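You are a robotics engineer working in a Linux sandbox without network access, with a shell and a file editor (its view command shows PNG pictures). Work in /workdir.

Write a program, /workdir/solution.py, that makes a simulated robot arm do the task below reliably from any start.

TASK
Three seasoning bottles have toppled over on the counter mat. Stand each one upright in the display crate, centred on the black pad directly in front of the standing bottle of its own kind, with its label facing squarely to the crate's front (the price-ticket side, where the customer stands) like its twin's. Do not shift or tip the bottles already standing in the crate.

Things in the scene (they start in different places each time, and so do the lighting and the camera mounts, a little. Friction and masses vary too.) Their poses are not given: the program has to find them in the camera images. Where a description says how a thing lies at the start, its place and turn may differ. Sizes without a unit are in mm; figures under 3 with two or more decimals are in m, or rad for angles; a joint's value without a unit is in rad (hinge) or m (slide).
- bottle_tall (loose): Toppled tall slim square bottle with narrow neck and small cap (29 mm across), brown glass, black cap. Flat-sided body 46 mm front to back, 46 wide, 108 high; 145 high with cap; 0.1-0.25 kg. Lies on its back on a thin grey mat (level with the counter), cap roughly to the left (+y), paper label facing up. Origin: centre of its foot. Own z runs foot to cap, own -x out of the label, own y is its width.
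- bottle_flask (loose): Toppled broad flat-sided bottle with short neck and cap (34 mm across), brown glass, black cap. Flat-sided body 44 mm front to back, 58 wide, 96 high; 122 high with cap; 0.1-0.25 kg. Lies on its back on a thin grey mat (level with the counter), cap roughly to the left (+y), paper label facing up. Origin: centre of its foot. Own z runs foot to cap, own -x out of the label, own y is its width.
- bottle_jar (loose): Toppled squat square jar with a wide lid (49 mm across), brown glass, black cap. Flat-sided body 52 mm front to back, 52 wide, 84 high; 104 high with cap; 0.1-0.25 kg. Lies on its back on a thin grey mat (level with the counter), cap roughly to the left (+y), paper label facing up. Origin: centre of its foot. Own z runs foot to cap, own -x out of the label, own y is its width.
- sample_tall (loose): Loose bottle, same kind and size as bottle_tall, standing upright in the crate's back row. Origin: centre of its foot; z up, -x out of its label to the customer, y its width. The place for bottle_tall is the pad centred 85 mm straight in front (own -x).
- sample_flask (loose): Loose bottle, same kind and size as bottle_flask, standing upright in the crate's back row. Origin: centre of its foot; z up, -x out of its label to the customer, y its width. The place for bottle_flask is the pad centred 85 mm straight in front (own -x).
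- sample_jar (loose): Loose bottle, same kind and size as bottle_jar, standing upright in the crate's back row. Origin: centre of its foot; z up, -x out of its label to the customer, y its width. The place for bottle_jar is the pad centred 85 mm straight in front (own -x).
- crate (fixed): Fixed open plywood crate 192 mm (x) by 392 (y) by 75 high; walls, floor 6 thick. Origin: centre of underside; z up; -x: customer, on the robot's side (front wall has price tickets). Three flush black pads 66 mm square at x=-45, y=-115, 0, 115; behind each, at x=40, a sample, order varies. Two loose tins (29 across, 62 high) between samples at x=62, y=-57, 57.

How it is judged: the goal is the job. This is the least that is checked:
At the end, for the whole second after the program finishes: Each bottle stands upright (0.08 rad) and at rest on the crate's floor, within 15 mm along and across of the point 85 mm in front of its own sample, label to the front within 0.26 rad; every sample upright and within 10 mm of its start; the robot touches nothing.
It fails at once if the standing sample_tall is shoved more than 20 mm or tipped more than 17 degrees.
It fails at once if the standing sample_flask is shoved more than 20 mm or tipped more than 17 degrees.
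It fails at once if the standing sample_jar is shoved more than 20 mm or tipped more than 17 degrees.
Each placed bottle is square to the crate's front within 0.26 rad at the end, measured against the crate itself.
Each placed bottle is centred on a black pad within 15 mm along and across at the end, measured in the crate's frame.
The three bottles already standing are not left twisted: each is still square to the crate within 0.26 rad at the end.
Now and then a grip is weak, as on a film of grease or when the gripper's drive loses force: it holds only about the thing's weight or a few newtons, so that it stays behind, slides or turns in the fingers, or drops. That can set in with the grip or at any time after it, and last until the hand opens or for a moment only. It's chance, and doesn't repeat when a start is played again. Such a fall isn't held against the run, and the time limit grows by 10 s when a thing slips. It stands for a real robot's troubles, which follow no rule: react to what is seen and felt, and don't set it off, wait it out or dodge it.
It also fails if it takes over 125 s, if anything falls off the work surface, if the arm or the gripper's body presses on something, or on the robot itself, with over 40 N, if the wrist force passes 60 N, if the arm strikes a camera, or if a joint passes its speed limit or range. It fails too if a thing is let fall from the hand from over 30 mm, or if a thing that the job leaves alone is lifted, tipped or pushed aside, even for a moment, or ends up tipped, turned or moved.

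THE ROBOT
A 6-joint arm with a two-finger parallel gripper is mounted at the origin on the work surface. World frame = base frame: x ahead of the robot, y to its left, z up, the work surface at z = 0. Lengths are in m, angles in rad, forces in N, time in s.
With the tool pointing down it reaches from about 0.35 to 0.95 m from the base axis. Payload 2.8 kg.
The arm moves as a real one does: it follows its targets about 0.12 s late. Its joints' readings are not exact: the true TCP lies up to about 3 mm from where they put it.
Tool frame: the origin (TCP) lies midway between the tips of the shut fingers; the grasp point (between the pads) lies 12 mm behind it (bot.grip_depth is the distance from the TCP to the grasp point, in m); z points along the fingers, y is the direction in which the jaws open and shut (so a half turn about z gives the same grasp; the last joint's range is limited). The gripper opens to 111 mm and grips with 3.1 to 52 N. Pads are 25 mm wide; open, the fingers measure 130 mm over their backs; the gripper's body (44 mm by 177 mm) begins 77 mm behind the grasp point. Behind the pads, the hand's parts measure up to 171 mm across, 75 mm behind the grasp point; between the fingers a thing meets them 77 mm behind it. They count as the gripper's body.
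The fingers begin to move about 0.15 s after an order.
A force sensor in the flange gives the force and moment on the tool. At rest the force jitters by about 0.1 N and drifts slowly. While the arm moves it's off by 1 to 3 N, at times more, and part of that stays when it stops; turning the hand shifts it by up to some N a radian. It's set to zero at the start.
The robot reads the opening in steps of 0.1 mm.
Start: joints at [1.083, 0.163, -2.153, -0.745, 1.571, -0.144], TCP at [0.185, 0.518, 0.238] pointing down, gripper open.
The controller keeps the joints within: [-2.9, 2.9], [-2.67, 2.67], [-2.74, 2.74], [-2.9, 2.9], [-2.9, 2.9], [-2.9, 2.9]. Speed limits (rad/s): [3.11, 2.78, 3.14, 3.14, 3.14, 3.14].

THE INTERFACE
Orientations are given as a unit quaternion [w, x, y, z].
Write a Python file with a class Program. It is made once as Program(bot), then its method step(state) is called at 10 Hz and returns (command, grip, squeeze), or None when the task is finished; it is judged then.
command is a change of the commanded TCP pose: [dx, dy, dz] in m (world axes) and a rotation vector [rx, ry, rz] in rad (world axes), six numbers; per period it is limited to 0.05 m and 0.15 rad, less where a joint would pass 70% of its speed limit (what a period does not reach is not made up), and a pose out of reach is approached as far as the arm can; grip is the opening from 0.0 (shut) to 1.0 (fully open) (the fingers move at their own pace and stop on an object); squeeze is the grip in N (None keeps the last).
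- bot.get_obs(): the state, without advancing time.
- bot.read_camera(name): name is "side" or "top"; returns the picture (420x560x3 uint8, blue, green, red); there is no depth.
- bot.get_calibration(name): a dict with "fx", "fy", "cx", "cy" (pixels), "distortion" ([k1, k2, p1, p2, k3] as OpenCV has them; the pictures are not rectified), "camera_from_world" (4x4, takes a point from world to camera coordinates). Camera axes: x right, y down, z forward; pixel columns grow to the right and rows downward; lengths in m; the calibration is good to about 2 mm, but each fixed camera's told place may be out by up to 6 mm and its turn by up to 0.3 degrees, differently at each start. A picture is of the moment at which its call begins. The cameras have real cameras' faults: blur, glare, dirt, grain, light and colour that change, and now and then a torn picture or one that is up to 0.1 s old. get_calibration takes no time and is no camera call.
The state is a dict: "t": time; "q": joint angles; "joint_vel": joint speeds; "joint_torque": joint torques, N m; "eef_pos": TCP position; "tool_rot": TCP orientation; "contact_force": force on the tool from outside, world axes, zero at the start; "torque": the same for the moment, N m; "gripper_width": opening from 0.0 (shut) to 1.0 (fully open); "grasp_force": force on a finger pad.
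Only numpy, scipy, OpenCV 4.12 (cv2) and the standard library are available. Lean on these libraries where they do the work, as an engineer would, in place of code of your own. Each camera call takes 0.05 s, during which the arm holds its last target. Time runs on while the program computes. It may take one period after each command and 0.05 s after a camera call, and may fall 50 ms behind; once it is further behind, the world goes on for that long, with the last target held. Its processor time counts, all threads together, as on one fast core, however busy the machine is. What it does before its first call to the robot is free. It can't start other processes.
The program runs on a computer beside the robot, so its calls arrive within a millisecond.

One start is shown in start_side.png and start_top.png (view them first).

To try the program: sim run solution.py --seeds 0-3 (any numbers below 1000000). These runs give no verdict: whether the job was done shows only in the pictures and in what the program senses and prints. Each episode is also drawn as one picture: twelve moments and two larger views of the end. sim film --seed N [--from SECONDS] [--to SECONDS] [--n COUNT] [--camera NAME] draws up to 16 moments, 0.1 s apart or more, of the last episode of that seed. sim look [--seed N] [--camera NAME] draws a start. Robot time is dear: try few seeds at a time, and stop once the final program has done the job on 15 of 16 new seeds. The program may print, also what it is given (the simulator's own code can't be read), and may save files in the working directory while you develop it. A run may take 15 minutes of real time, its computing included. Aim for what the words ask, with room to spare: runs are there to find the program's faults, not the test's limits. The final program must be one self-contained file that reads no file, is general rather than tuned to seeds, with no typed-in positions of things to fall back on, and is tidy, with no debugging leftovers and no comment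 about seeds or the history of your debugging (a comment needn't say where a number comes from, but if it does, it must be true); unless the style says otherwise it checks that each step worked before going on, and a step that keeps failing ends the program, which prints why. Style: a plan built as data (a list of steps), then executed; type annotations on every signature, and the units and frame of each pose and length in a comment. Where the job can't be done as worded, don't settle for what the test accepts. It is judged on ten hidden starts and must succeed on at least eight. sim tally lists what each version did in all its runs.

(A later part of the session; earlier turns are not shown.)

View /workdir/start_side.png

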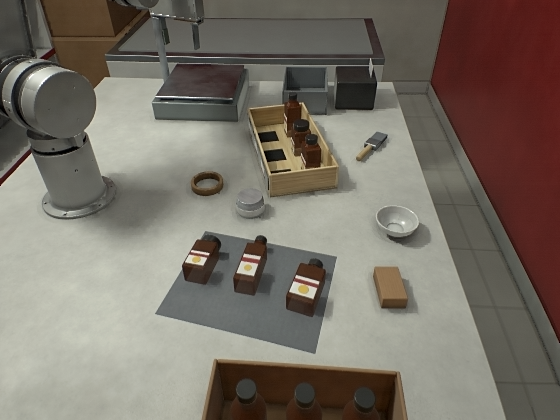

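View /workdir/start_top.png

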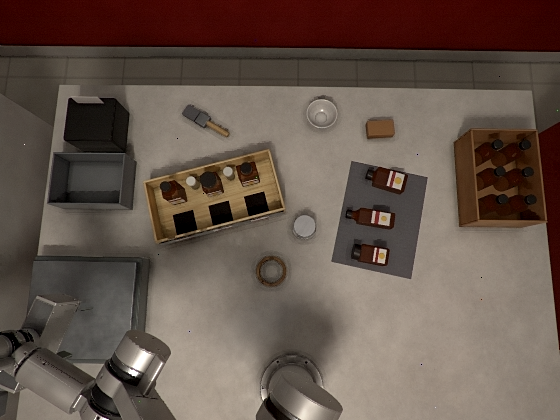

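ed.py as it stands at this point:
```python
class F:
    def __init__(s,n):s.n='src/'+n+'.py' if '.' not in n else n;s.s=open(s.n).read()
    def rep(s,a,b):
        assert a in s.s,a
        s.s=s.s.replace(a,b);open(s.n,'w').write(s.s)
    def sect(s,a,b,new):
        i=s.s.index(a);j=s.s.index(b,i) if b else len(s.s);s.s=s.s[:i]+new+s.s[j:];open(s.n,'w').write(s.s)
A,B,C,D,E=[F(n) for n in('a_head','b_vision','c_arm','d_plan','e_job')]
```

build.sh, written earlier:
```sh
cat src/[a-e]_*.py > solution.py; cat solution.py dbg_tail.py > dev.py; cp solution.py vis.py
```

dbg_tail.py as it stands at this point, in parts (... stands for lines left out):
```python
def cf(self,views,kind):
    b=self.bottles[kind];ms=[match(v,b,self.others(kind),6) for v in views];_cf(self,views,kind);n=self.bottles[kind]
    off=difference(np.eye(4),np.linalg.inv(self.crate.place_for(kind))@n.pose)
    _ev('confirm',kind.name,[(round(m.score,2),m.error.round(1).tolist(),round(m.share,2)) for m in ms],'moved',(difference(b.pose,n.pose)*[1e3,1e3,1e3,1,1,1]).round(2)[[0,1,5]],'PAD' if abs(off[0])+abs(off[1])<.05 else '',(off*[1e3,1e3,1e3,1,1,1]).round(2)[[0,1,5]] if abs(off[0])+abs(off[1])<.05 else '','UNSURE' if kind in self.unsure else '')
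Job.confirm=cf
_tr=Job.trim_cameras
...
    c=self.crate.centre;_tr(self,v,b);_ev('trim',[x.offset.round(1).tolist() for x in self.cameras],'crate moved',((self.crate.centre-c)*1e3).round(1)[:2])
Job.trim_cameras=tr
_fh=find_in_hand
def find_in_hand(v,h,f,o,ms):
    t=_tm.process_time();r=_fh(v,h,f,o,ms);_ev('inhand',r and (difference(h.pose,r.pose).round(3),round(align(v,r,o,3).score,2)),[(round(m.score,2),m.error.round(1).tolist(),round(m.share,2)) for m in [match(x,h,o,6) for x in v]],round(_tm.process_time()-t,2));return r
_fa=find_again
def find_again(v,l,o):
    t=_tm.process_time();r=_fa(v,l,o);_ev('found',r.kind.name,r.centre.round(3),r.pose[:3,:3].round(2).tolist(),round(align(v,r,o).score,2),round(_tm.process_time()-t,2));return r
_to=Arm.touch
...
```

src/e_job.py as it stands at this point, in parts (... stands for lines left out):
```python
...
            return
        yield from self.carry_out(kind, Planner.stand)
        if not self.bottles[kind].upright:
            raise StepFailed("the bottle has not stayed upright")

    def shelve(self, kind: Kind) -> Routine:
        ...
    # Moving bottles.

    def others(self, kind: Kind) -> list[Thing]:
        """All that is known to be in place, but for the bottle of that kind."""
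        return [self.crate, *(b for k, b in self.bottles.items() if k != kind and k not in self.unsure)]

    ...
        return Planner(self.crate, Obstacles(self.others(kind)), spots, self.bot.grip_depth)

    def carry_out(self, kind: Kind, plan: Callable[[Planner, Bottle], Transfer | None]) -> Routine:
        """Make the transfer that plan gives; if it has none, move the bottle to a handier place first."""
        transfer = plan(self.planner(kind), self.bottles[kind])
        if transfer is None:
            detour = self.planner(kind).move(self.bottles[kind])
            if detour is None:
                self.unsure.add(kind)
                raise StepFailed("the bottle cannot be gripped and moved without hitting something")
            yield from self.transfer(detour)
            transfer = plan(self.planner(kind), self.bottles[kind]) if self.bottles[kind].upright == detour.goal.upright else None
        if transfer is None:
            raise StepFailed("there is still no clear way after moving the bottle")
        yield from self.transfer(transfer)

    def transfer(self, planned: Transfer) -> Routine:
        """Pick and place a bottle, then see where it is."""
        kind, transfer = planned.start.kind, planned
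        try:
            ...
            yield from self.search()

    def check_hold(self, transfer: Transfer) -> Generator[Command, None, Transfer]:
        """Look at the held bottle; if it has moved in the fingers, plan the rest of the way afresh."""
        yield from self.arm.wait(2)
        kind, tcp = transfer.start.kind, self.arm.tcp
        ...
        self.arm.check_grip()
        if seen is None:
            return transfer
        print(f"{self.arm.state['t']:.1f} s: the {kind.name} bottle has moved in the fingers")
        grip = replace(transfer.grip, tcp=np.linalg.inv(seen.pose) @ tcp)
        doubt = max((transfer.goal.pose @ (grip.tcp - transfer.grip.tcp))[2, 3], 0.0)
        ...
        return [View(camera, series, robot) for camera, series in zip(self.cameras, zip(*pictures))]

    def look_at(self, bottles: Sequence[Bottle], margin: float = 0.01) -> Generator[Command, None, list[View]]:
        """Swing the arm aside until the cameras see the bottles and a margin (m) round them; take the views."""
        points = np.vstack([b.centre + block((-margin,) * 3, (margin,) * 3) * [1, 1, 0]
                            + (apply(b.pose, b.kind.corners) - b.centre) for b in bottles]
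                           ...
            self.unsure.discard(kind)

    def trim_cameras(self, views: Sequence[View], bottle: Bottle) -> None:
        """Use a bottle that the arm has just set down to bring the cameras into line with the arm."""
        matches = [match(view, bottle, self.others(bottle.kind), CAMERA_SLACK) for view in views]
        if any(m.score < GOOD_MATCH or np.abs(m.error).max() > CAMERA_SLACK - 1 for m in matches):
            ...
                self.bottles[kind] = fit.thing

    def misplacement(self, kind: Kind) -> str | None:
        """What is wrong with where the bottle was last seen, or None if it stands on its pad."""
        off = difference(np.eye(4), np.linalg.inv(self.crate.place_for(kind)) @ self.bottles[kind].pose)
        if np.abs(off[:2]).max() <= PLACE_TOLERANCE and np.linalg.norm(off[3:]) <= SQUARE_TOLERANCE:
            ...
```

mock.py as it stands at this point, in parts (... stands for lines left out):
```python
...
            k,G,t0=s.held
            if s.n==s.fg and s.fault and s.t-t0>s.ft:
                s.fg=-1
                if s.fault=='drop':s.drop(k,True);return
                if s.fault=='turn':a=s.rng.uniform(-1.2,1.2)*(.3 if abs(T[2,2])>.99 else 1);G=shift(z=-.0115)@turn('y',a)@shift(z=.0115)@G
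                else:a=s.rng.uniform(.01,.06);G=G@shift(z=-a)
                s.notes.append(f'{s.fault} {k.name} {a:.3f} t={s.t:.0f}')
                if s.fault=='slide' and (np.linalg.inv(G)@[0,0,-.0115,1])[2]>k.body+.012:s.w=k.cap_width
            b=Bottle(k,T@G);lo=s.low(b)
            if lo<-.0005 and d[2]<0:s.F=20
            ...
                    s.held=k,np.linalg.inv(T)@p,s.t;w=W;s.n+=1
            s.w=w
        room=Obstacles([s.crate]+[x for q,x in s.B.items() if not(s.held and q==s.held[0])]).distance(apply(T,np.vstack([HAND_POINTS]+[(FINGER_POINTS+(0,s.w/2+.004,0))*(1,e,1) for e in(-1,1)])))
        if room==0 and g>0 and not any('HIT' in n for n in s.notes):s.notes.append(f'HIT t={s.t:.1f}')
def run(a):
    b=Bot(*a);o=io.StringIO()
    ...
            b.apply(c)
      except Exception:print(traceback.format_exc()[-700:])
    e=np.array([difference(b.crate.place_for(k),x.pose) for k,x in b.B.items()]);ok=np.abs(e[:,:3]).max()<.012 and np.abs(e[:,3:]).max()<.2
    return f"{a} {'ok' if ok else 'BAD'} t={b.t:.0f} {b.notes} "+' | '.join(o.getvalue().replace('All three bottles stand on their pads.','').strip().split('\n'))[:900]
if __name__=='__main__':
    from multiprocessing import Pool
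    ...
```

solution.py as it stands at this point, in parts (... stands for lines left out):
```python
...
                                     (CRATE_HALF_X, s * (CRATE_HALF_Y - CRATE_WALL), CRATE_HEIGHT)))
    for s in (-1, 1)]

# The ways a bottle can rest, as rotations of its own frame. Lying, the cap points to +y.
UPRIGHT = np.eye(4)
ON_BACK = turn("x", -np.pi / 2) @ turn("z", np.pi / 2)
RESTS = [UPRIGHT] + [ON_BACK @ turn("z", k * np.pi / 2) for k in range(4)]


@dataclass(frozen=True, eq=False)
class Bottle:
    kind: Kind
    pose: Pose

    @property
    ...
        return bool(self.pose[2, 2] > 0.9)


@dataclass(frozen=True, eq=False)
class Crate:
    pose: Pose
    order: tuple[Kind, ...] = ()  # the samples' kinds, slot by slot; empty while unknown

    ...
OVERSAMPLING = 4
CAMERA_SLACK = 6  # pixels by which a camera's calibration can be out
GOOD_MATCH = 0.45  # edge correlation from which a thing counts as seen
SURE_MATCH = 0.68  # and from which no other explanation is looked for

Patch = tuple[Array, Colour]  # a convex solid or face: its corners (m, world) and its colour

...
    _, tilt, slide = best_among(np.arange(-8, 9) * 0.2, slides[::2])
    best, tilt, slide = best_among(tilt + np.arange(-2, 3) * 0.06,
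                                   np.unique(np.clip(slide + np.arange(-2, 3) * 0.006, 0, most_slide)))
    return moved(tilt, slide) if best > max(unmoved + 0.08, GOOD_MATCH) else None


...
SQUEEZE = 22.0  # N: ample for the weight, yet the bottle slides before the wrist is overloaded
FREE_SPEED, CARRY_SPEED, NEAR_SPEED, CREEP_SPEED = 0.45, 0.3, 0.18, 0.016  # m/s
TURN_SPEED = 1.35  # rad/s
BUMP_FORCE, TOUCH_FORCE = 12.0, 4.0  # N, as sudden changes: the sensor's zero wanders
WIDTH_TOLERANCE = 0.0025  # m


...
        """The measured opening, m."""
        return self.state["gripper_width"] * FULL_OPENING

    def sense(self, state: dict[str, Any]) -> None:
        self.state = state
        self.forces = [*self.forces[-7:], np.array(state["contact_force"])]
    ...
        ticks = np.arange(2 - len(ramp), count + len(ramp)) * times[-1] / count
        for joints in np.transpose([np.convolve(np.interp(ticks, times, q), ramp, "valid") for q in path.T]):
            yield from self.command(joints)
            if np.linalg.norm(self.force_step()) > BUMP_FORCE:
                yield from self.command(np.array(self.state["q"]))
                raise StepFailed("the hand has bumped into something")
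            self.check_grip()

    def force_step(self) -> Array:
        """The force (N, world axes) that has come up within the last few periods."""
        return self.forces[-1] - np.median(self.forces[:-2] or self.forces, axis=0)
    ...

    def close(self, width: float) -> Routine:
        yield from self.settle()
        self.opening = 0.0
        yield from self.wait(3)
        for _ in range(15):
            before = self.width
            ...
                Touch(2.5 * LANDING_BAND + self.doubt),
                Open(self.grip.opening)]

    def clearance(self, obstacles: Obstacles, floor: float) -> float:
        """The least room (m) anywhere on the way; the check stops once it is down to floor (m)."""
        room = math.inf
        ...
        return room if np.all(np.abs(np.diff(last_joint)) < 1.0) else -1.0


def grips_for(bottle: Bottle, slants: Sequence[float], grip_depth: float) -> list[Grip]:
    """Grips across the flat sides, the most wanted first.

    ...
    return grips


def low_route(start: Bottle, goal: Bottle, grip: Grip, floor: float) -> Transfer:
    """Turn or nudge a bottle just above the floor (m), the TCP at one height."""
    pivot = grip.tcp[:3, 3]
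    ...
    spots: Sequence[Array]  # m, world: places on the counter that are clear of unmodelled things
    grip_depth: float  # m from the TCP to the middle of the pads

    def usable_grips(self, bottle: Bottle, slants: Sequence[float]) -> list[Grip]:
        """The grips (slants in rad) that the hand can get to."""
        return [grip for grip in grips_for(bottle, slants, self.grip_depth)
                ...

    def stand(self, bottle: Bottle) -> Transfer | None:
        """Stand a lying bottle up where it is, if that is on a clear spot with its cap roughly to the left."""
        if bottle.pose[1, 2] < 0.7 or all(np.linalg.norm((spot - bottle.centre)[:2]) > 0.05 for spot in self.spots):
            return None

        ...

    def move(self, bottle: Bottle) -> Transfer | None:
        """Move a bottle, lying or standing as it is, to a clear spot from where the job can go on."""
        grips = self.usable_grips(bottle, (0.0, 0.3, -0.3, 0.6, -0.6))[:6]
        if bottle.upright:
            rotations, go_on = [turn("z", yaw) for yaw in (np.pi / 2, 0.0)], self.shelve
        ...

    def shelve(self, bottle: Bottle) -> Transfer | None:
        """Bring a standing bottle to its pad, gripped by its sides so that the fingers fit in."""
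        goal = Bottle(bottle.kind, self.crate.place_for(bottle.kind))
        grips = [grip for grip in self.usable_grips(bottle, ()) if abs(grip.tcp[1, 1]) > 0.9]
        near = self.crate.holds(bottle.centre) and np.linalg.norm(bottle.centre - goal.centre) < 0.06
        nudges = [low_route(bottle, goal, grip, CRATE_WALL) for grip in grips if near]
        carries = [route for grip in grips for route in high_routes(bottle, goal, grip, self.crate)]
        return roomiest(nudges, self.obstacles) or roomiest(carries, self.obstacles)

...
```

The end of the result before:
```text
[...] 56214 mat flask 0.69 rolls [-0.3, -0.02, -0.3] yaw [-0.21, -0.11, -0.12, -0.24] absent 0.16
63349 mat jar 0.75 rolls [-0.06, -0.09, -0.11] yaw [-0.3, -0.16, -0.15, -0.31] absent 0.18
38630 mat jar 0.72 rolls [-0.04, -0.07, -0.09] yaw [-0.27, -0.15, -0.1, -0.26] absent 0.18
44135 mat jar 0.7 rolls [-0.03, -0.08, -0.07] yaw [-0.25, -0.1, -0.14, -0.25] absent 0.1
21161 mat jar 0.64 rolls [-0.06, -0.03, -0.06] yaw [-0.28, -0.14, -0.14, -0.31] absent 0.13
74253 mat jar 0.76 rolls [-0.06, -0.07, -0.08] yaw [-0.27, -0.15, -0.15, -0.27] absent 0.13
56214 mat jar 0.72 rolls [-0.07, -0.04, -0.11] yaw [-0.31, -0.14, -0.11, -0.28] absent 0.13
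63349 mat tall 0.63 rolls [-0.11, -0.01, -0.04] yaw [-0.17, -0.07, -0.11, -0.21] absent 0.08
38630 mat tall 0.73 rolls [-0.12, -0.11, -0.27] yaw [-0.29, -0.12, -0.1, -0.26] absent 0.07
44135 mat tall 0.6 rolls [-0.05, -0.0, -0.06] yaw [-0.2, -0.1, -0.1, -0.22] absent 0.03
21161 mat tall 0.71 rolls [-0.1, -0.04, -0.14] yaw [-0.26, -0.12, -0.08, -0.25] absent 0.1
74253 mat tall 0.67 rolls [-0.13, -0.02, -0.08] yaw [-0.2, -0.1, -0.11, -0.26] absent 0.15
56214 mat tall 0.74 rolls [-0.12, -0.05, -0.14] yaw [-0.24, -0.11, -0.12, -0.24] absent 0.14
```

```bash
cd /workdir; export OMP_NUM_THREADS=1 OPENBLAS_NUM_THREADS=1; python3 - <<'EOF'
from ed import *
B.rep("SURE_MATCH = 0.68  # and from which no other explanation is looked for\n","SURE_MATCH = 0.62  # and from which no other explanation is looked for\nCLEAR_GAIN = 0.06  # by which another pose must match better for the expected one to be given up\n")
B.sect("def find_again","def find_in_hand",'''def quarter_turns(views: Sequence[View], bottle: Bottle, others: Sequence[Thing]) -> list[Fit]:
    """The bottle fitted with its label on each of the four sides in turn."""
    crate = next(thing for thing in others if isinstance(thing, Crate))
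    rotations = [levelled(bottle.pose) @ turn("z", k * np.pi / 2) for k in range(4)]
    return [align(views, resting(bottle.kind, rotation, bottle.centre, crate), others) for rotation in rotations]


def measure(views: Sequence[View], expected: Bottle, others: Sequence[Thing], label_known: bool) -> Fit:
    """Fit a bottle near its expected pose. It keeps the expected yaw unless the views clearly show another."""
    kept = align(views, expected, others)
    turned = refine(views, kept.thing, others)
    best = turned if turned.score > kept.score + (CLEAR_GAIN if expected.upright else 0.0) else kept
    rolled = best if label_known else best_of(quarter_turns(views, best.thing, others))
    return rolled if rolled.score > best.score + CLEAR_GAIN / 2 else best


def find_again(views: Sequence[View], lost: Bottle, others: Sequence[Thing]) -> Bottle:
    """Find a bottle that may have come to rest anywhere, in any way; lost is where it was last."""
    crate = next(thing for thing in others if isinstance(thing, Crate))

    def merit(fit: Fit) -> float:  # where the pictures leave it open, the bottle has not turned
        angle = float(np.linalg.norm(difference(lost.pose, fit.thing.pose)[3:]))
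        return fit.score - CLEAR_GAIN * min(angle, 1.0)

    fits = [measure(views, resting(lost.kind, levelled(lost.pose), lost.centre, crate), others, True)]
    spots = sorted(glass_spots(views[0], others, 5), key=lambda spot: np.linalg.norm(spot - lost.centre))
    for spot in [lost.centre, *spots]:
        rough = [align(views[:1], resting(lost.kind, turn("z", yaw) @ rest, spot, crate), others, 14)
                 for rest in RESTS for yaw in np.linspace(0, 2 * np.pi, 24, endpoint=False)]
        for fit in sorted(rough, key=lambda fit: -fit.score)[:4]:
            if fit.score > 0.6 * GOOD_MATCH:
                closer = refine(views, max(quarter_turns(views, fit.thing, others), key=merit).thing, others)
                fits += quarter_turns(views, closer.thing, others)
        if best_of(fits).score >= SURE_MATCH:
            break
    best = max(fits, key=merit)
    if best.score < GOOD_MATCH:
        raise StepFailed(f"the {lost.kind.name} bottle is not to be seen at rest (best match {best.score:.2f})")
    return best.thing


''')
B.rep("unmoved + 0.08","unmoved + CLEAR_GAIN")
A.sect("# The ways a bottle can rest","\n\n@dataclass(frozen=True, eq=False)\nclass Bottle",'''# Ways for a bottle to rest, as rotations of its own frame. Lying, the cap points to +y.
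ON_BACK = turn("x", -np.pi / 2) @ turn("z", np.pi / 2)
RESTS = (np.eye(4), ON_BACK, ON_BACK @ turn("z", np.pi))  # upright, label up, label down
''')
C.rep("WIDTH_TOLERANCE = 0.0025  # m","WIDTH_TOLERANCE = 0.002  # m\nOVERTRAVEL = 0.004  # m: all that the jaws may shut further, so as not to close over a fallen bottle")
C.rep("12.0, 4.0  # N","12.0, 3.5  # N")
C.rep("""            if np.linalg.norm(self.force_step()) > BUMP_FORCE:
                yield from self.command(np.array(self.state["q"]))
                raise StepFailed("the hand has bumped into something")
            self.check_grip()
""","""            yield from self.guard()
""")
C.sect("    def force_step","    def open",'''    def guard(self) -> Routine:
        """Halt and fail if the hand has met something or the held thing is going."""
        sudden = self.forces[-1] - np.median(self.forces[:-2] or self.forces, axis=0)
        if np.linalg.norm(sudden) > BUMP_FORCE:
            fault = "the hand has bumped into something"
        elif self.holding is not None and abs(self.width - self.holding) > WIDTH_TOLERANCE:
            fault = "the bottle has slipped out of its grip"
        else:
            return
        reached = np.array(self.state["q"])
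        eased = joints_for(shift(z=0.005) @ link_poses(reached)[-1])
        yield from self.command(reached if eased is None else eased)
        yield from self.wait(3)
        self.forces = self.forces[-1:]
        raise StepFailed(fault)

''')
C.rep("""        self.opening = 0.0
        yield from self.wait(3)""","""        self.opening = width - OVERTRAVEL
        yield from self.wait(3)""")
C.rep('''    def sense(''','''    @property
    def pinching(self) -> bool:
        """Whether the pads press on something."""
        return self.state["grasp_force"] > 1.0

    def sense(''')
D.rep('''    def clearance(self''','''    def rescue(self, tcp: Pose) -> list[Motion]:
        """From this TCP pose, set down a bottle that is held in some unknown way, and may hang low."""
        ends = [bottle.pose @ self.grip.tcp for bottle in (self.start, self.goal)]
        route = [pose @ self.grip.tcp for pose in along([*self.outward, *self.inward], 0.02)]
        away = [np.linalg.norm(pose[:2, 3] - tcp[:2, 3]) for pose in [*ends, *route]]
        if min(away[:2]) < 0.03:
            return [Touch(tcp[2, 3] - ends[int(np.argmin(away[:2]))][2, 3] + LANDING_BAND)]
        onward = [shift(z=0.05) @ pose for pose in [tcp, *route[int(np.argmin(away[2:])):]]]
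        height = self.goal.kind.height + CRATE_WALL + 0.015 - ends[1][2, 3]  # m: the fingertips above the cap
        return [Line(onward, NEAR_SPEED), Line([shift(z=height) @ ends[1]], NEAR_SPEED), Touch(height + LANDING_BAND)]

    def clearance(self''')
D.sect("def grips_for","def low_route",'''def grips_for(bottle: Bottle, slants: Sequence[float], grip_depth: float) -> Iterator[Grip]:
    """Grips across the flat sides, the most wanted first.

    slants: rad from plumb, about the jaws' axis; over a lying bottle the hand leans to the cap's side.
    grip_depth: m from the TCP to the middle of the pads.
    """
    kind, up = bottle.kind, np.array([0.0, 0.0, 1.0])
    if bottle.upright:  # deep but with the palm clear of the cap, or else just below the shoulder
        sides = (1, 0)
        points = [bottle.pose[:3, 3] + z * up for z in (max(kind.height - 0.062, 0.62 * kind.body), kind.body - 0.012)]
    else:  # a little beyond the middle if possible, with the fingertips off the floor
        sides = (int(np.abs(bottle.pose[2, :2]).argmin()),)
        lift = 0.028 - (kind.width, kind.depth)[sides[0]] / 2
        points = [bottle.centre + lift * up + z * bottle.pose[:3, 2] for z in (0.008, -0.01, 0.026)]
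    for point, spare, slant, side in itertools.product(points, (0.032, 0.02), slants, sides):
        width, jaws, tcp = (kind.depth, kind.width)[side], bottle.pose[:3, side], np.eye(4)
        lean = np.cross(jaws, up) if bottle.upright else bottle.pose[:3, 2]
        fingers = -math.sin(slant) * lean - math.cos(slant) * up
        tcp[:3] = np.c_[np.cross(jaws, fingers), jaws, fingers, point + grip_depth * fingers]
        for pose in (tcp @ turn("z", np.pi), tcp):  # the first leaves joint 6 free for the turn to the crate
            if joints_for(pose) is not None:
                yield Grip(np.linalg.inv(bottle.pose) @ pose, width, width + spare)


''')
D.sect("    def usable_grips","    def stand",'''    def usable_grips(self, bottle: Bottle, slants: Sequence[float], count: int) -> list[Grip]:
        """Up to count grips (slants in rad) that the hand can get to, those with room to spare first."""
        roomy, tight = [], []
        for grip in grips_for(bottle, slants, self.grip_depth):
            room = Transfer(bottle, bottle, grip, [bottle.pose], []).clearance(self.obstacles, LEAST_CLEARANCE)
            if room > LEAST_CLEARANCE:
                (roomy if room >= WANTED_CLEARANCE else tight).append(grip)
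            if len(roomy) == count:
                break
        return (roomy + tight)[:count]

''')
D.rep("self.usable_grips(bottle, (0.0, 0.3, -0.3, 0.6, -0.6))[:6]","self.usable_grips(bottle, (0.0, 0.3, -0.3, 0.6, -0.6), 6)")
D.rep("""        grips = [grip for grip in self.usable_grips(bottle, ()) if abs(grip.tcp[1, 1]) > 0.9]
""","""        grips = [grip for grip in grips_for(bottle, (0.0,), self.grip_depth) if abs(grip.tcp[1, 1]) > 0.9]
""")
D.rep("""carries = [route for grip in grips for route in high_routes(bottle, goal, grip, self.crate)]""","""carries = (route for grip in grips for route in high_routes(bottle, goal, grip, self.crate))""")
EOF
cat > src/e_job.py <<'E'
# ----------------------------------------------------------------------------------------- job

PLACE_TOLERANCE, SQUARE_TOLERANCE = 0.008, 0.15  # m and rad: a bottle seen further off is set again
LAST_CORRECTION = 108.0  # s: after this there is no time to set a bottle again for a small error
MOST_TRIES = 5


class Job:
    """What is known of the scene, and the actions of the job. One that has not worked raises StepFailed."""

    def __init__(self, bot: Any, arm: Arm) -> None:
        self.bot, self.arm = bot, arm
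        self.cameras = [Camera(name, bot.get_calibration(name)) for name in ("top", "side")]
        self.first_views: list[View] = []
        self.crate: Crate | None = None
        self.bottles: dict[Kind, Bottle] = {}
        self.clear_spots: list[Array] = []  # m, world: on the mat, at and just footwards of where the bottles lay
        self.lost: set[Kind] = set()  # bottles that must be looked for before anything else is done
        self.tumbled: set[Kind] = set()  # bottles that were lost once, so that the label's side is in doubt
        self.trims = 0

    def run(self, plan: Sequence[Step]) -> Routine:
        for step in plan:
            for _ in range(MOST_TRIES):
                try:
                    yield from self.search()
                    yield from step.action(self, *step.kinds)
                    break
                except StepFailed as failure:
                    self.report(f"{step}: {failure}")
            else:
                self.report(f"giving up, as '{step}' has failed {MOST_TRIES} times")
                return
        self.report("all three bottles stand on their pads")

    def report(self, message: str) -> None:
        print(f"{self.arm.state['t']:5.1f} s  {message}")

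    # The actions.

    def survey(self) -> Routine:
        yield from self.arm.wait(1)
        self.first_views = self.photograph()
        self.crate = find_crate(self.first_views)
        self.bottles = {bottle.kind: bottle for bottle in find_toppled(self.first_views, self.crate)}
        self.clear_spots = [b.centre - back * b.pose[:3, 2] for b in self.bottles.values() for back in (0.0, 0.06)]

    def stand_up(self, kind: Kind) -> Routine:
        if self.bottles[kind].upright:
            return
        yield from self.carry_out(kind, Planner.stand)
        if not self.bottles[kind].upright:
            raise StepFailed("the bottle has not stayed upright")

    def shelve(self, kind: Kind) -> Routine:
        yield from self.stand_up(kind)
        if self.misplacement(kind) is None:
            return
        yield from self.carry_out(kind, Planner.shelve)
        if (fault := self.misplacement(kind)) is not None:
            raise StepFailed(fault)

    def inspect(self, *kinds: Kind) -> Routine:
        """Check the bottles once more, as a later one may have disturbed an earlier one."""
        views = yield from self.look_at([self.bottles[kind] for kind in kinds])
        for kind in kinds:
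            self.confirm(views, kind)
        yield from self.search()
        for kind in kinds:
            yield from self.shelve(kind)

    def misplacement(self, kind: Kind) -> str | None:
        """What is wrong with where the bottle was last seen, or None if it stands on its pad."""
        off = difference(np.eye(4), np.linalg.inv(self.crate.place_for(kind)) @ self.bottles[kind].pose)
        angle, leeway = np.linalg.norm(off[3:]), 1.0 if self.arm.state["t"] < LAST_CORRECTION else 1.5
        if np.abs(off[:2]).max() <= leeway * PLACE_TOLERANCE and angle <= leeway * SQUARE_TOLERANCE:
            return None
        return f"the bottle is {off[0] * 1000:.0f} mm along, {off[1] * 1000:.0f} mm across, {angle:.2f} rad off its pad"

    # Moving bottles.

    def others(self, kind: Kind) -> list[Thing]:
        """All that is known to be in place, but for the bottle of that kind."""
        return [self.crate, *(b for k, b in self.bottles.items() if k != kind and k not in self.lost)]

    def planner(self, kind: Kind) -> Planner:
        spots = sorted(self.clear_spots, key=lambda spot: np.linalg.norm(spot - self.bottles[kind].centre))
        return Planner(self.crate, Obstacles(self.others(kind)), spots, self.bot.grip_depth)

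    def carry_out(self, kind: Kind, plan: Callable[[Planner, Bottle], Transfer | None]) -> Routine:
        """Make the transfer that plan gives; if it has none, move the bottle to a handier place first."""
        transfer = plan(self.planner(kind), self.bottles[kind])
        if transfer is None:
            detour = self.planner(kind).move(self.bottles[kind])
            if detour is None:
                self.lost.add(kind)  # in case it was seen wrongly
                raise StepFailed("the bottle cannot be gripped and moved without hitting something")
            yield from self.transfer(detour)
            transfer = plan(self.planner(kind), self.bottles[kind])
        if transfer is None:
            raise StepFailed("there is still no clear way after moving the bottle")
        yield from self.transfer(transfer)

    def transfer(self, planned: Transfer) -> Routine:
        """Pick and place a bottle, then see where it is."""
        kind, transfer = planned.start.kind, planned
        try:
            yield from self.arm.execute(transfer.pick())
            transfer = yield from self.check_hold(transfer)
            yield from self.arm.execute(transfer.put())
            self.bottles[kind] = transfer.goal
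            yield from self.arm.execute([Line(way_up(self.arm.tcp), CARRY_SPEED)])
        except StepFailed:
            self.lost.add(kind)
            yield from self.let_go(transfer)
            raise
        views = yield from self.look_at([transfer.goal])
        if transfer is planned and self.arm.landed and kind not in self.tumbled:
            self.trim_cameras(views, transfer.goal)
        self.confirm(views, kind)
        yield from self.search()

    def check_hold(self, transfer: Transfer) -> Generator[Command, None, Transfer]:
        """Look at the held bottle; if it has moved in the fingers, plan the rest of the way afresh."""
        yield from self.arm.wait(2)
        kind, tcp = transfer.start.kind, self.arm.tcp
        expected = Bottle(kind, tcp @ np.linalg.inv(transfer.grip.tcp))
        hanging = bool(transfer.start.upright and expected.pose[2, 3] > CRATE_HEIGHT)
        views = self.photograph(1)[1 if hanging else 0:]  # only the side view can tell how low a bottle hangs
        seen = find_in_hand(views, expected, tcp @ shift(z=-self.bot.grip_depth), self.others(kind), 0.048 * hanging)
        yield from self.arm.wait(1)
        yield from self.arm.guard()
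        if seen is None:
            return transfer
        self.report(f"the {kind.name} bottle has moved in the fingers")
        grip = replace(transfer.grip, tcp=np.linalg.inv(seen.pose) @ tcp)
        doubt = max((transfer.goal.pose @ (grip.tcp - transfer.grip.tcp))[2, 3], 0.0)
        way = [transfer.outward[-1], *transfer.inward]
        options = [Transfer(transfer.goal, transfer.goal, grip, [seen.pose], way, doubt)]
        if transfer.goal.upright and not transfer.start.upright:  # failing that, back down as it lay
            options.append(Transfer(transfer.start, transfer.start, grip, [seen.pose], [transfer.outward[0]]))
        revised = roomiest(options, Obstacles(self.others(kind)))
        if revised is None:
            raise StepFailed("the bottle cannot be set down as planned")
        return revised

    def let_go(self, transfer: Transfer) -> Routine:
        """After a failure: set down whatever is still held, and open the jaws."""
        arm, kind = self.arm, transfer.start.kind
        if arm.holding is not None:
            arm.holding = None
            yield from arm.execute(transfer.rescue(arm.tcp) if arm.pinching else [])
            self.bottles[kind] = Bottle(kind, arm.tcp @ np.linalg.inv(transfer.grip.tcp))
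        if arm.pinching:
            yield from arm.execute([Open(min(arm.width + 0.02, FULL_OPENING))])

    # Looking.

    def photograph(self, frames: int = 3) -> list[View]:
        """The top and the side view, with the arm at rest."""
        pictures = [[self.bot.read_camera(camera.name) for camera in self.cameras] for _ in range(frames)]
        robot = robot_parts(self.arm.joints, self.arm.width)
        return [View(camera, series, robot) for camera, series in zip(self.cameras, zip(*pictures))]

    def look_at(self, bottles: Sequence[Bottle], margin: float = 0.005) -> Generator[Command, None, list[View]]:
        """Swing the arm aside until the cameras see the bottles and a margin (m) round them; take the views."""
        spread = [(0, 0, 0), *block((-margin, -margin, 0), (margin, margin, 0))[::2]]
        points = np.vstack([apply(b.pose, b.kind.corners) + step for b in bottles for step in spread])

        def hidden(joints: Array) -> int:
            parts, count = robot_parts(joints, self.arm.opening), 0
            for camera in self.cameras:
                hulls = [cv2.convexHull(camera.project(part).astype(np.float32)) for part in parts]
                count += sum(any(cv2.pointPolygonTest(hull, pixel, False) > 0 for hull in hulls)
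                             for pixel in camera.project(points).tolist())
            return count

        here = self.arm.joints
        swings = sorted(np.arange(-0.7, 0.91, 0.1), key=lambda angle: abs(angle - here[0]))
        yield from self.arm.execute([Swing(min([here, *(np.r_[angle, here[1:]] for angle in swings)], key=hidden))])
        yield from self.arm.wait(1)
        return self.photograph()

    def confirm(self, views: Sequence[View], kind: Kind) -> None:
        """Measure a bottle where it is thought to be, and mark it as lost if it is not there."""
        fit = measure(views, self.bottles[kind], self.others(kind), kind not in self.tumbled)
        if fit.score >= GOOD_MATCH:
            self.bottles[kind] = fit.thing
        else:
            self.lost.add(kind)

    def search(self) -> Routine:
        """Rise clear and find the lost bottles, and any others that they have knocked."""
        if not self.lost:
            return
        yield from self.arm.execute([Line(way_up(self.arm.tcp), NEAR_SPEED)])
        views = yield from self.look_at([self.bottles[kind] for kind in self.lost], margin=0.1)
        for kind in KINDS:
            if kind not in self.lost and in_sight(views, self.bottles[kind], self.others(kind)):
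                self.confirm(views, kind)
        for kind in [kind for kind in KINDS if kind in self.lost]:
            self.bottles[kind] = find_again(views, self.bottles[kind], self.others(kind))
            self.lost.remove(kind)
            self.tumbled.add(kind)

    def trim_cameras(self, views: Sequence[View], bottle: Bottle) -> None:
        """Use a bottle that the arm has just set down to bring the cameras into line with the arm."""
        matches = [match(view, bottle, self.others(bottle.kind), CAMERA_SLACK) for view in views]
        if any(m.score < GOOD_MATCH or np.abs(m.error).max() > CAMERA_SLACK - 1 for m in matches):
            return
        gain = max(0.8 / (1 + self.trims), 0.4)
        self.trims += 1
        for camera, m in zip(self.cameras, matches):
            camera.offset = camera.offset + gain * m.error
        self.crate = align(self.first_views, self.crate, []).thing
        for kind, other in self.bottles.items():
            if kind != bottle.kind and (fit := align(views, other, self.others(kind))).score >= GOOD_MATCH:
                self.bottles[kind] = fit.thing


@dataclass(frozen=True)
class Step:
    """A step of the plan: the action, and the bottles that it is about."""
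    action: Callable[..., Routine]
    kinds: tuple[Kind, ...] = ()

    def __str__(self) -> str:
        return " ".join([self.action.__name__, *(kind.name for kind in self.kinds)])


PLAN = [Step(Job.survey),
        *(Step(action, (kind,)) for kind in KINDS for action in (Job.stand_up, Job.shelve)),
        Step(Job.inspect, KINDS)]


class Program:
    def __init__(self, bot: Any) -> None:
        cv2.setNumThreads(1)
        self.arm = Arm(bot.get_obs())
        self.job = Job(bot, self.arm)
        self.commands = self.job.run(PLAN)

    def step(self, state: dict[str, Any]) -> Command | None:
        self.arm.sense(state)
        return next(self.commands, None)
E
python3 - <<'EOF'
from ed import *
B.rep("def peak(",'''def in_sight(views: Sequence[View], thing: Thing, others: Sequence[Thing]) -> bool:
    """Whether one of the views would show most of the thing if it were there."""
    return any(match(view, thing, others, 0).share > 0.7 for view in views)


def peak(''')
D.rep("        if bottle.pose[1, 2] < 0.7 or all(","        if bottle.pose[1, 2] < 0.7 or all(")
D.rep("        goal = Bottle(bottle.kind, self.crate.place_for(bottle.kind))\n","        if not bottle.upright:\n            return None\n        goal = Bottle(bottle.kind, self.crate.place_for(bottle.kind))\n")
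G=F('dbg_tail.py');G.rep("self.unsure","self.lost")
M=F('mock.py');M.rep("s.w=k.cap_width","s.drop(k,True);return");M.rep(".replace('All three bottles stand on their pads.','')",".replace('all three bottles stand on their pads','')");M.rep("if room==0 and g>0 and","if room==0 and (s.held or g*.111>.06) and")
EOF
sh build.sh; python3 mock.py none 0-3;  python3 mock.py drop,slide 0-27 | cut -c1-420
```

```text
(0, None) ok t=68 [] 67.2 s
(1, None) ok t=65 [] 64.1 s
(2, None) ok t=65 [] 64.7 s
(3, None) ok t=68 [] 67.9 s
(0, 'drop') BAD t=19 [] Traceback (most recent call last): |   File "/workdir/mock.py", line 75, in run |     b.apply(c) |     ~~~~~~~^^^ |   File "/workdir/mock.py", line 45, in apply |     if s.fault=='drop':s.drop(k,True);return |                        ~~~~~~^^^^^^^^ |   File "/workdir/mock.py", line 31, in drop |     if wild:rot=turn('z',s.rng.uniform(0,6.28))@RESTS[s.rng.integers(5)];spot=b.centre+s.rng.normal(
(1, 'drop') ok t=85 ['drop jar t=18 at [ 0.38 -0.03  0.04] up=True in=False'] 18.4 s  shelve jar: the bottle has slipped out of its grip |  84.0 s
(2, 'drop') BAD t=29 [] Traceback (most recent call last): |   File "/workdir/mock.py", line 75, in run |     b.apply(c) |     ~~~~~~~^^^ |   File "/workdir/mock.py", line 45, in apply |     if s.fault=='drop':s.drop(k,True);return |                        ~~~~~~^^^^^^^^ |   File "/workdir/mock.py", line 31, in drop |     if wild:rot=turn('z',s.rng.uniform(0,6.28))@RESTS[s.rng.integers(5)];spot=b.centre+s.rng.normal(
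(3, 'drop') ok t=74 ['drop jar t=9 at [ 0.49 -0.23  0.04] up=True in=False'] 10.9 s  stand_up jar: the hand has bumped into something |  72.9 s
(4, 'drop') BAD t=30 [] Traceback (most recent call last): |   File "/workdir/mock.py", line 75, in run |     b.apply(c) |     ~~~~~~~^^^ |   File "/workdir/mock.py", line 45, in apply |     if s.fault=='drop':s.drop(k,True);return |                        ~~~~~~^^^^^^^^ |   File "/workdir/mock.py", line 31, in drop |     if wild:rot=turn('z',s.rng.uniform(0,6.28))@RESTS[s.rng.integers(5)];spot=b.centre+s.rng.normal(
(5, 'drop') ok t=97 ['drop tall t=57 at [ 0.43 -0.1   0.02] up=False in=False'] 57.6 s  shelve tall: the bottle has slipped out of its grip |  96.1 s
(6, 'drop') BAD t=28 [] Traceback (most recent call last): |   File "/workdir/mock.py", line 75, in run |     b.apply(c) |     ~~~~~~~^^^ |   File "/workdir/mock.py", line 45, in apply |     if s.fault=='drop':s.drop(k,True);return |                        ~~~~~~^^^^^^^^ |   File "/workdir/mock.py", line 31, in drop |     if wild:rot=turn('z',s.rng.uniform(0,6.28))@RESTS[s.rng.integers(5)];spot=b.centre+s.rng.normal(
(7, 'drop') ok t=80 ['drop jar t=10 at [ 0.64 -0.24  0.03] up=False in=False'] 14.0 s  stand_up jar: the bottle has not stayed upright |  80.0 s
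(8, 'drop') BAD t=38 [] Traceback (most recent call last): |   File "/workdir/mock.py", line 75, in run |     b.apply(c) |     ~~~~~~~^^^ |   File "/workdir/mock.py", line 45, in apply |     if s.fault=='drop':s.drop(k,True);return |                        ~~~~~~^^^^^^^^ |   File "/workdir/mock.py", line 31, in drop |     if wild:rot=turn('z',s.rng.uniform(0,6.28))@RESTS[s.rng.integers(5)];spot=b.centre+s.rng.normal(
(9, 'drop') BAD t=42 [] Traceback (most recent call last): |   File "/workdir/mock.py", line 75, in run |     b.apply(c) |     ~~~~~~~^^^ |   File "/workdir/mock.py", line 45, in apply |     if s.fault=='drop':s.drop(k,True);return |                        ~~~~~~^^^^^^^^ |   File "/workdir/mock.py", line 31, in drop |     if wild:rot=turn('z',s.rng.uniform(0,6.28))@RESTS[s.rng.integers(5)];spot=b.centre+s.rng.normal(
(10, 'drop') ok t=89 ['drop tall t=52 at [ 0.53 -0.29  0.02] up=False in=False'] 52.3 s  stand_up tall: the bottle has slipped out of its grip |  88.4 s
(11, 'drop') ok t=65 [] 64.3 s
(12, 'drop') ok t=84 ['drop flask t=38 at [ 0.56 -0.25  0.02] up=False in=False'] 38.9 s  shelve flask: the bottle has slipped out of its grip |  83.7 s
(13, 'drop') ok t=74 ['drop jar t=20 at [0.62 0.11 0.05] up=True in=True'] 21.2 s  shelve jar: the hand has bumped into something |  73.7 s
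(14, 'drop') BAD t=31 [] Traceback (most recent call last): |   File "/workdir/mock.py", line 75, in run |     b.apply(c) |     ~~~~~~~^^^ |   File "/workdir/mock.py", line 45, in apply |     if s.fault=='drop':s.drop(k,True);return |                        ~~~~~~^^^^^^^^ |   File "/workdir/mock.py", line 31, in drop |     if wild:rot=turn('z',s.rng.uniform(0,6.28))@RESTS[s.rng.integers(5)];spot=b.centre+s.rng.normal
(15, 'drop') ok t=88 ['drop flask t=28 at [ 0.31 -0.35  0.02] up=False in=False'] 28.3 s  stand_up flask: the bottle has slipped out of its grip |  87.8 s
(16, 'drop') BAD t=6 [] Traceback (most recent call last): |   File "/workdir/mock.py", line 75, in run |     b.apply(c) |     ~~~~~~~^^^ |   File "/workdir/mock.py", line 45, in apply |     if s.fault=='drop':s.drop(k,True);return |                        ~~~~~~^^^^^^^^ |   File "/workdir/mock.py", line 31, in drop |     if wild:rot=turn('z',s.rng.uniform(0,6.28))@RESTS[s.rng.integers(5)];spot=b.centre+s.rng.normal(
(17, 'drop') ok t=85 ['drop jar t=8 at [ 0.42 -0.26  0.03] up=False in=False'] 8.1 s  stand_up jar: the bottle has slipped out of its grip |  84.8 s
(18, 'drop') BAD t=59 [] Traceback (most recent call last): |   File "/workdir/mock.py", line 75, in run |     b.apply(c) |     ~~~~~~~^^^ |   File "/workdir/mock.py", line 45, in apply |     if s.fault=='drop':s.drop(k,True);return |                        ~~~~~~^^^^^^^^ |   File "/workdir/mock.py", line 31, in drop |     if wild:rot=turn('z',s.rng.uniform(0,6.28))@RESTS[s.rng.integers(5)];spot=b.centre+s.rng.normal
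(19, 'drop') ok t=91 ['drop flask t=31 at [ 0.67 -0.24  0.02] up=False in=False', 'HIT t=32.1'] 35.6 s  stand_up flask: the bottle has not stayed upright |  90.1 s
(20, 'drop') ok t=98 ['drop jar t=16 at [ 0.53 -0.22  0.03] up=False in=False'] 16.2 s  shelve jar: the bottle has slipped out of its grip |  97.4 s
(21, 'drop') BAD t=20 [] Traceback (most recent call last): |   File "/workdir/mock.py", line 75, in run |     b.apply(c) |     ~~~~~~~^^^ |   File "/workdir/mock.py", line 45, in apply |     if s.fault=='drop':s.drop(k,True);return |                        ~~~~~~^^^^^^^^ |   File "/workdir/mock.py", line 31, in drop |     if wild:rot=turn('z',s.rng.uniform(0,6.28))@RESTS[s.rng.integers(5)];spot=b.centre+s.rng.normal
(22, 'drop') ok t=64 [] 63.8 s
(23, 'drop') BAD t=10 [] Traceback (most recent call last): |   File "/workdir/mock.py", line 75, in run |     b.apply(c) |     ~~~~~~~^^^ |   File "/workdir/mock.py", line 45, in apply |     if s.fault=='drop':s.drop(k,True);return |                        ~~~~~~^^^^^^^^ |   File "/workdir/mock.py", line 31, in drop |     if wild:rot=turn('z',s.rng.uniform(0,6.28))@RESTS[s.rng.integers(5)];spot=b.centre+s.rng.normal
(24, 'drop') ok t=86 ['drop flask t=30 at [ 0.68 -0.21  0.02] up=False in=False'] 30.2 s  stand_up flask: the bottle has slipped out of its grip |  85.4 s
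(25, 'drop') BAD t=7 [] Traceback (most recent call last): |   File "/workdir/mock.py", line 75, in run |     b.apply(c) |     ~~~~~~~^^^ |   File "/workdir/mock.py", line 45, in apply |     if s.fault=='drop':s.drop(k,True);return |                        ~~~~~~^^^^^^^^ |   File "/workdir/mock.py", line 31, in drop |     if wild:rot=turn('z',s.rng.uniform(0,6.28))@RESTS[s.rng.integers(5)];spot=b.centre+s.rng.normal(
(26, 'drop') BAD t=49 [] Traceback (most recent call last): |   File "/workdir/mock.py", line 75, in run |     b.apply(c) |     ~~~~~~~^^^ |   File "/workdir/mock.py", line 45, in apply |     if s.fault=='drop':s.drop(k,True);return |                        ~~~~~~^^^^^^^^ |   File "/workdir/mock.py", line 31, in drop |     if wild:rot=turn('z',s.rng.uniform(0,6.28))@RESTS[s.rng.integers(5)];spot=b.centre+s.rng.normal
(27, 'drop') BAD t=28 [] Traceback (most recent call last): |   File "/workdir/mock.py", line 75, in run |     b.apply(c) |     ~~~~~~~^^^ |   File "/workdir/mock.py", line 45, in apply |     if s.fault=='drop':s.drop(k,True);return |                        ~~~~~~^^^^^^^^ |   File "/workdir/mock.py", line 31, in drop |     if wild:rot=turn('z',s.rng.uniform(0,6.28))@RESTS[s.rng.integers(5)];spot=b.centre+s.rng.normal
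(0, 'slide') ok t=69 ['slide jar 0.041 t=19'] 21.6 s  shelve jar: the hand has bumped into something |  68.7 s
(1, 'slide') ok t=65 ['slide jar 0.040 t=18'] 18.6 s  the jar bottle has moved in the fingers |  64.1 s
(2, 'slide') ok t=65 ['slide flask 0.039 t=29'] 64.6 s
(3, 'slide') ok t=99 ['slide jar 0.053 t=8', 'drop jar t=8 at [ 0.47 -0.13  0.04] up=True in=False'] 8.6 s  stand_up jar: the bottle has slipped out of its grip |  22.9 s  shelve jar: the bottle is -4 mm along, -1 mm across, 3.12 rad off its pad |  32.4 s  shelve jar: there is still no clear way after moving the bottle |  98.3 s
(4, 'slide') ok t=68 ['slide flask 0.014 t=29'] 31.4 s  stand_up flask: the hand has bumped into something |  67.0 s
(5, 'slide') ok t=64 ['slide tall 0.020 t=57'] 58.7 s  the tall bottle has moved in the fingers |  63.4 s
(6, 'slide') ok t=65 ['slide flask 0.011 t=28'] 28.8 s  stand_up flask: the hand has bumped into something |  64.3 s
(7, 'slide') ok t=63 ['slide jar 0.048 t=10'] 62.5 s
(8, 'slide') ok t=68 ['slide flask 0.021 t=38'] 40.0 s  the flask bottle has moved in the fingers |  67.8 s
(9, 'slide') BAD t=41 ['slide flask 0.050 t=41'] Traceback (most recent call last): |   File "/workdir/mock.py", line 75, in run |     b.apply(c) |     ~~~~~~~^^^ |   File "/workdir/mock.py", line 49, in apply |     if s.fault=='slide' and (np.linalg.inv(G)@[0,0,-.0115,1])[2]>k.body+.012:s.drop(k,True);return |                                                                              ~~~~~~^^^^^^^^ |   File "/work
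(10, 'slide') ok t=70 ['slide tall 0.028 t=51'] 54.1 s  stand_up tall: the hand has bumped into something |  69.7 s
(11, 'slide') ok t=66 [] 65.2 s
(12, 'slide') ok t=95 ['slide flask 0.056 t=38', 'drop flask t=38 at [ 0.45 -0.22  0.02] up=False in=False'] 38.7 s  shelve flask: the bottle has slipped out of its grip |  94.1 s
(13, 'slide') ok t=68 ['slide jar 0.039 t=21'] 21.7 s  shelve jar: the hand has bumped into something |  67.9 s
(14, 'slide') ok t=70 ['slide flask 0.046 t=31'] 31.9 s  stand_up flask: the hand has bumped into something |  69.8 s
(15, 'slide') ok t=78 ['slide flask 0.036 t=28'] 29.7 s  stand_up flask: the hand has bumped into something |  77.9 s
(16, 'slide') ok t=72 ['slide jar 0.023 t=6'] 8.1 s  stand_up jar: the hand has bumped into something |  71.6 s
(17, 'slide') ok t=66 ['slide jar 0.024 t=8'] 9.5 s  stand_up jar: the hand has bumped into something |  65.9 s
(18, 'slide') BAD t=58 ['slide tall 0.058 t=58'] Traceback (most recent call last): |   File "/workdir/mock.py", line 75, in run |     b.apply(c) |     ~~~~~~~^^^ |   File "/workdir/mock.py", line 49, in apply |     if s.fault=='slide' and (np.linalg.inv(G)@[0,0,-.0115,1])[2]>k.body+.012:s.drop(k,True);return |                                                                              ~~~~~~^^^^^^^^ |   File "/work
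(19, 'slide') ok t=67 ['slide flask 0.052 t=31'] 67.0 s
(20, 'slide') ok t=97 ['slide jar 0.046 t=16', 'drop jar t=16 at [ 0.53 -0.26  0.03] up=False in=False'] 16.5 s  shelve jar: the bottle has slipped out of its grip |  96.6 s
(21, 'slide') BAD t=20 ['slide jar 0.046 t=20'] Traceback (most recent call last): |   File "/workdir/mock.py", line 75, in run |     b.apply(c) |     ~~~~~~~^^^ |   File "/workdir/mock.py", line 49, in apply |     if s.fault=='slide' and (np.linalg.inv(G)@[0,0,-.0115,1])[2]>k.body+.012:s.drop(k,True);return |                                                                              ~~~~~~^^^^^^^^ |   File "/workd
(22, 'slide') ok t=64 [] 63.7 s
(23, 'slide') ok t=68 ['slide jar 0.028 t=10'] 67.2 s
(24, 'slide') ok t=66 ['slide flask 0.019 t=30'] 30.8 s  stand_up flask: the hand has bumped into something |  65.6 s
(25, 'slide') ok t=65 ['slide jar 0.013 t=7'] 8.9 s  stand_up jar: the hand has bumped into something |  64.6 s
(26, 'slide') ok t=65 ['slide tall 0.053 t=48'] 49.4 s  stand_up tall: the hand has bumped into something |  64.7 s
(27, 'slide') BAD t=28 ['slide flask 0.059 t=28'] Traceback (most recent call last): |   File "/workdir/mock.py", line 75, in run |     b.apply(c) |     ~~~~~~~^^^ |   File "/workdir/mock.py", line 49, in apply |     if s.fault=='slide' and (np.linalg.inv(G)@[0,0,-.0115,1])[2]>k.body+.012:s.drop(k,True);return |                                                                              ~~~~~~^^^^^^^^ |   File "/wor
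```

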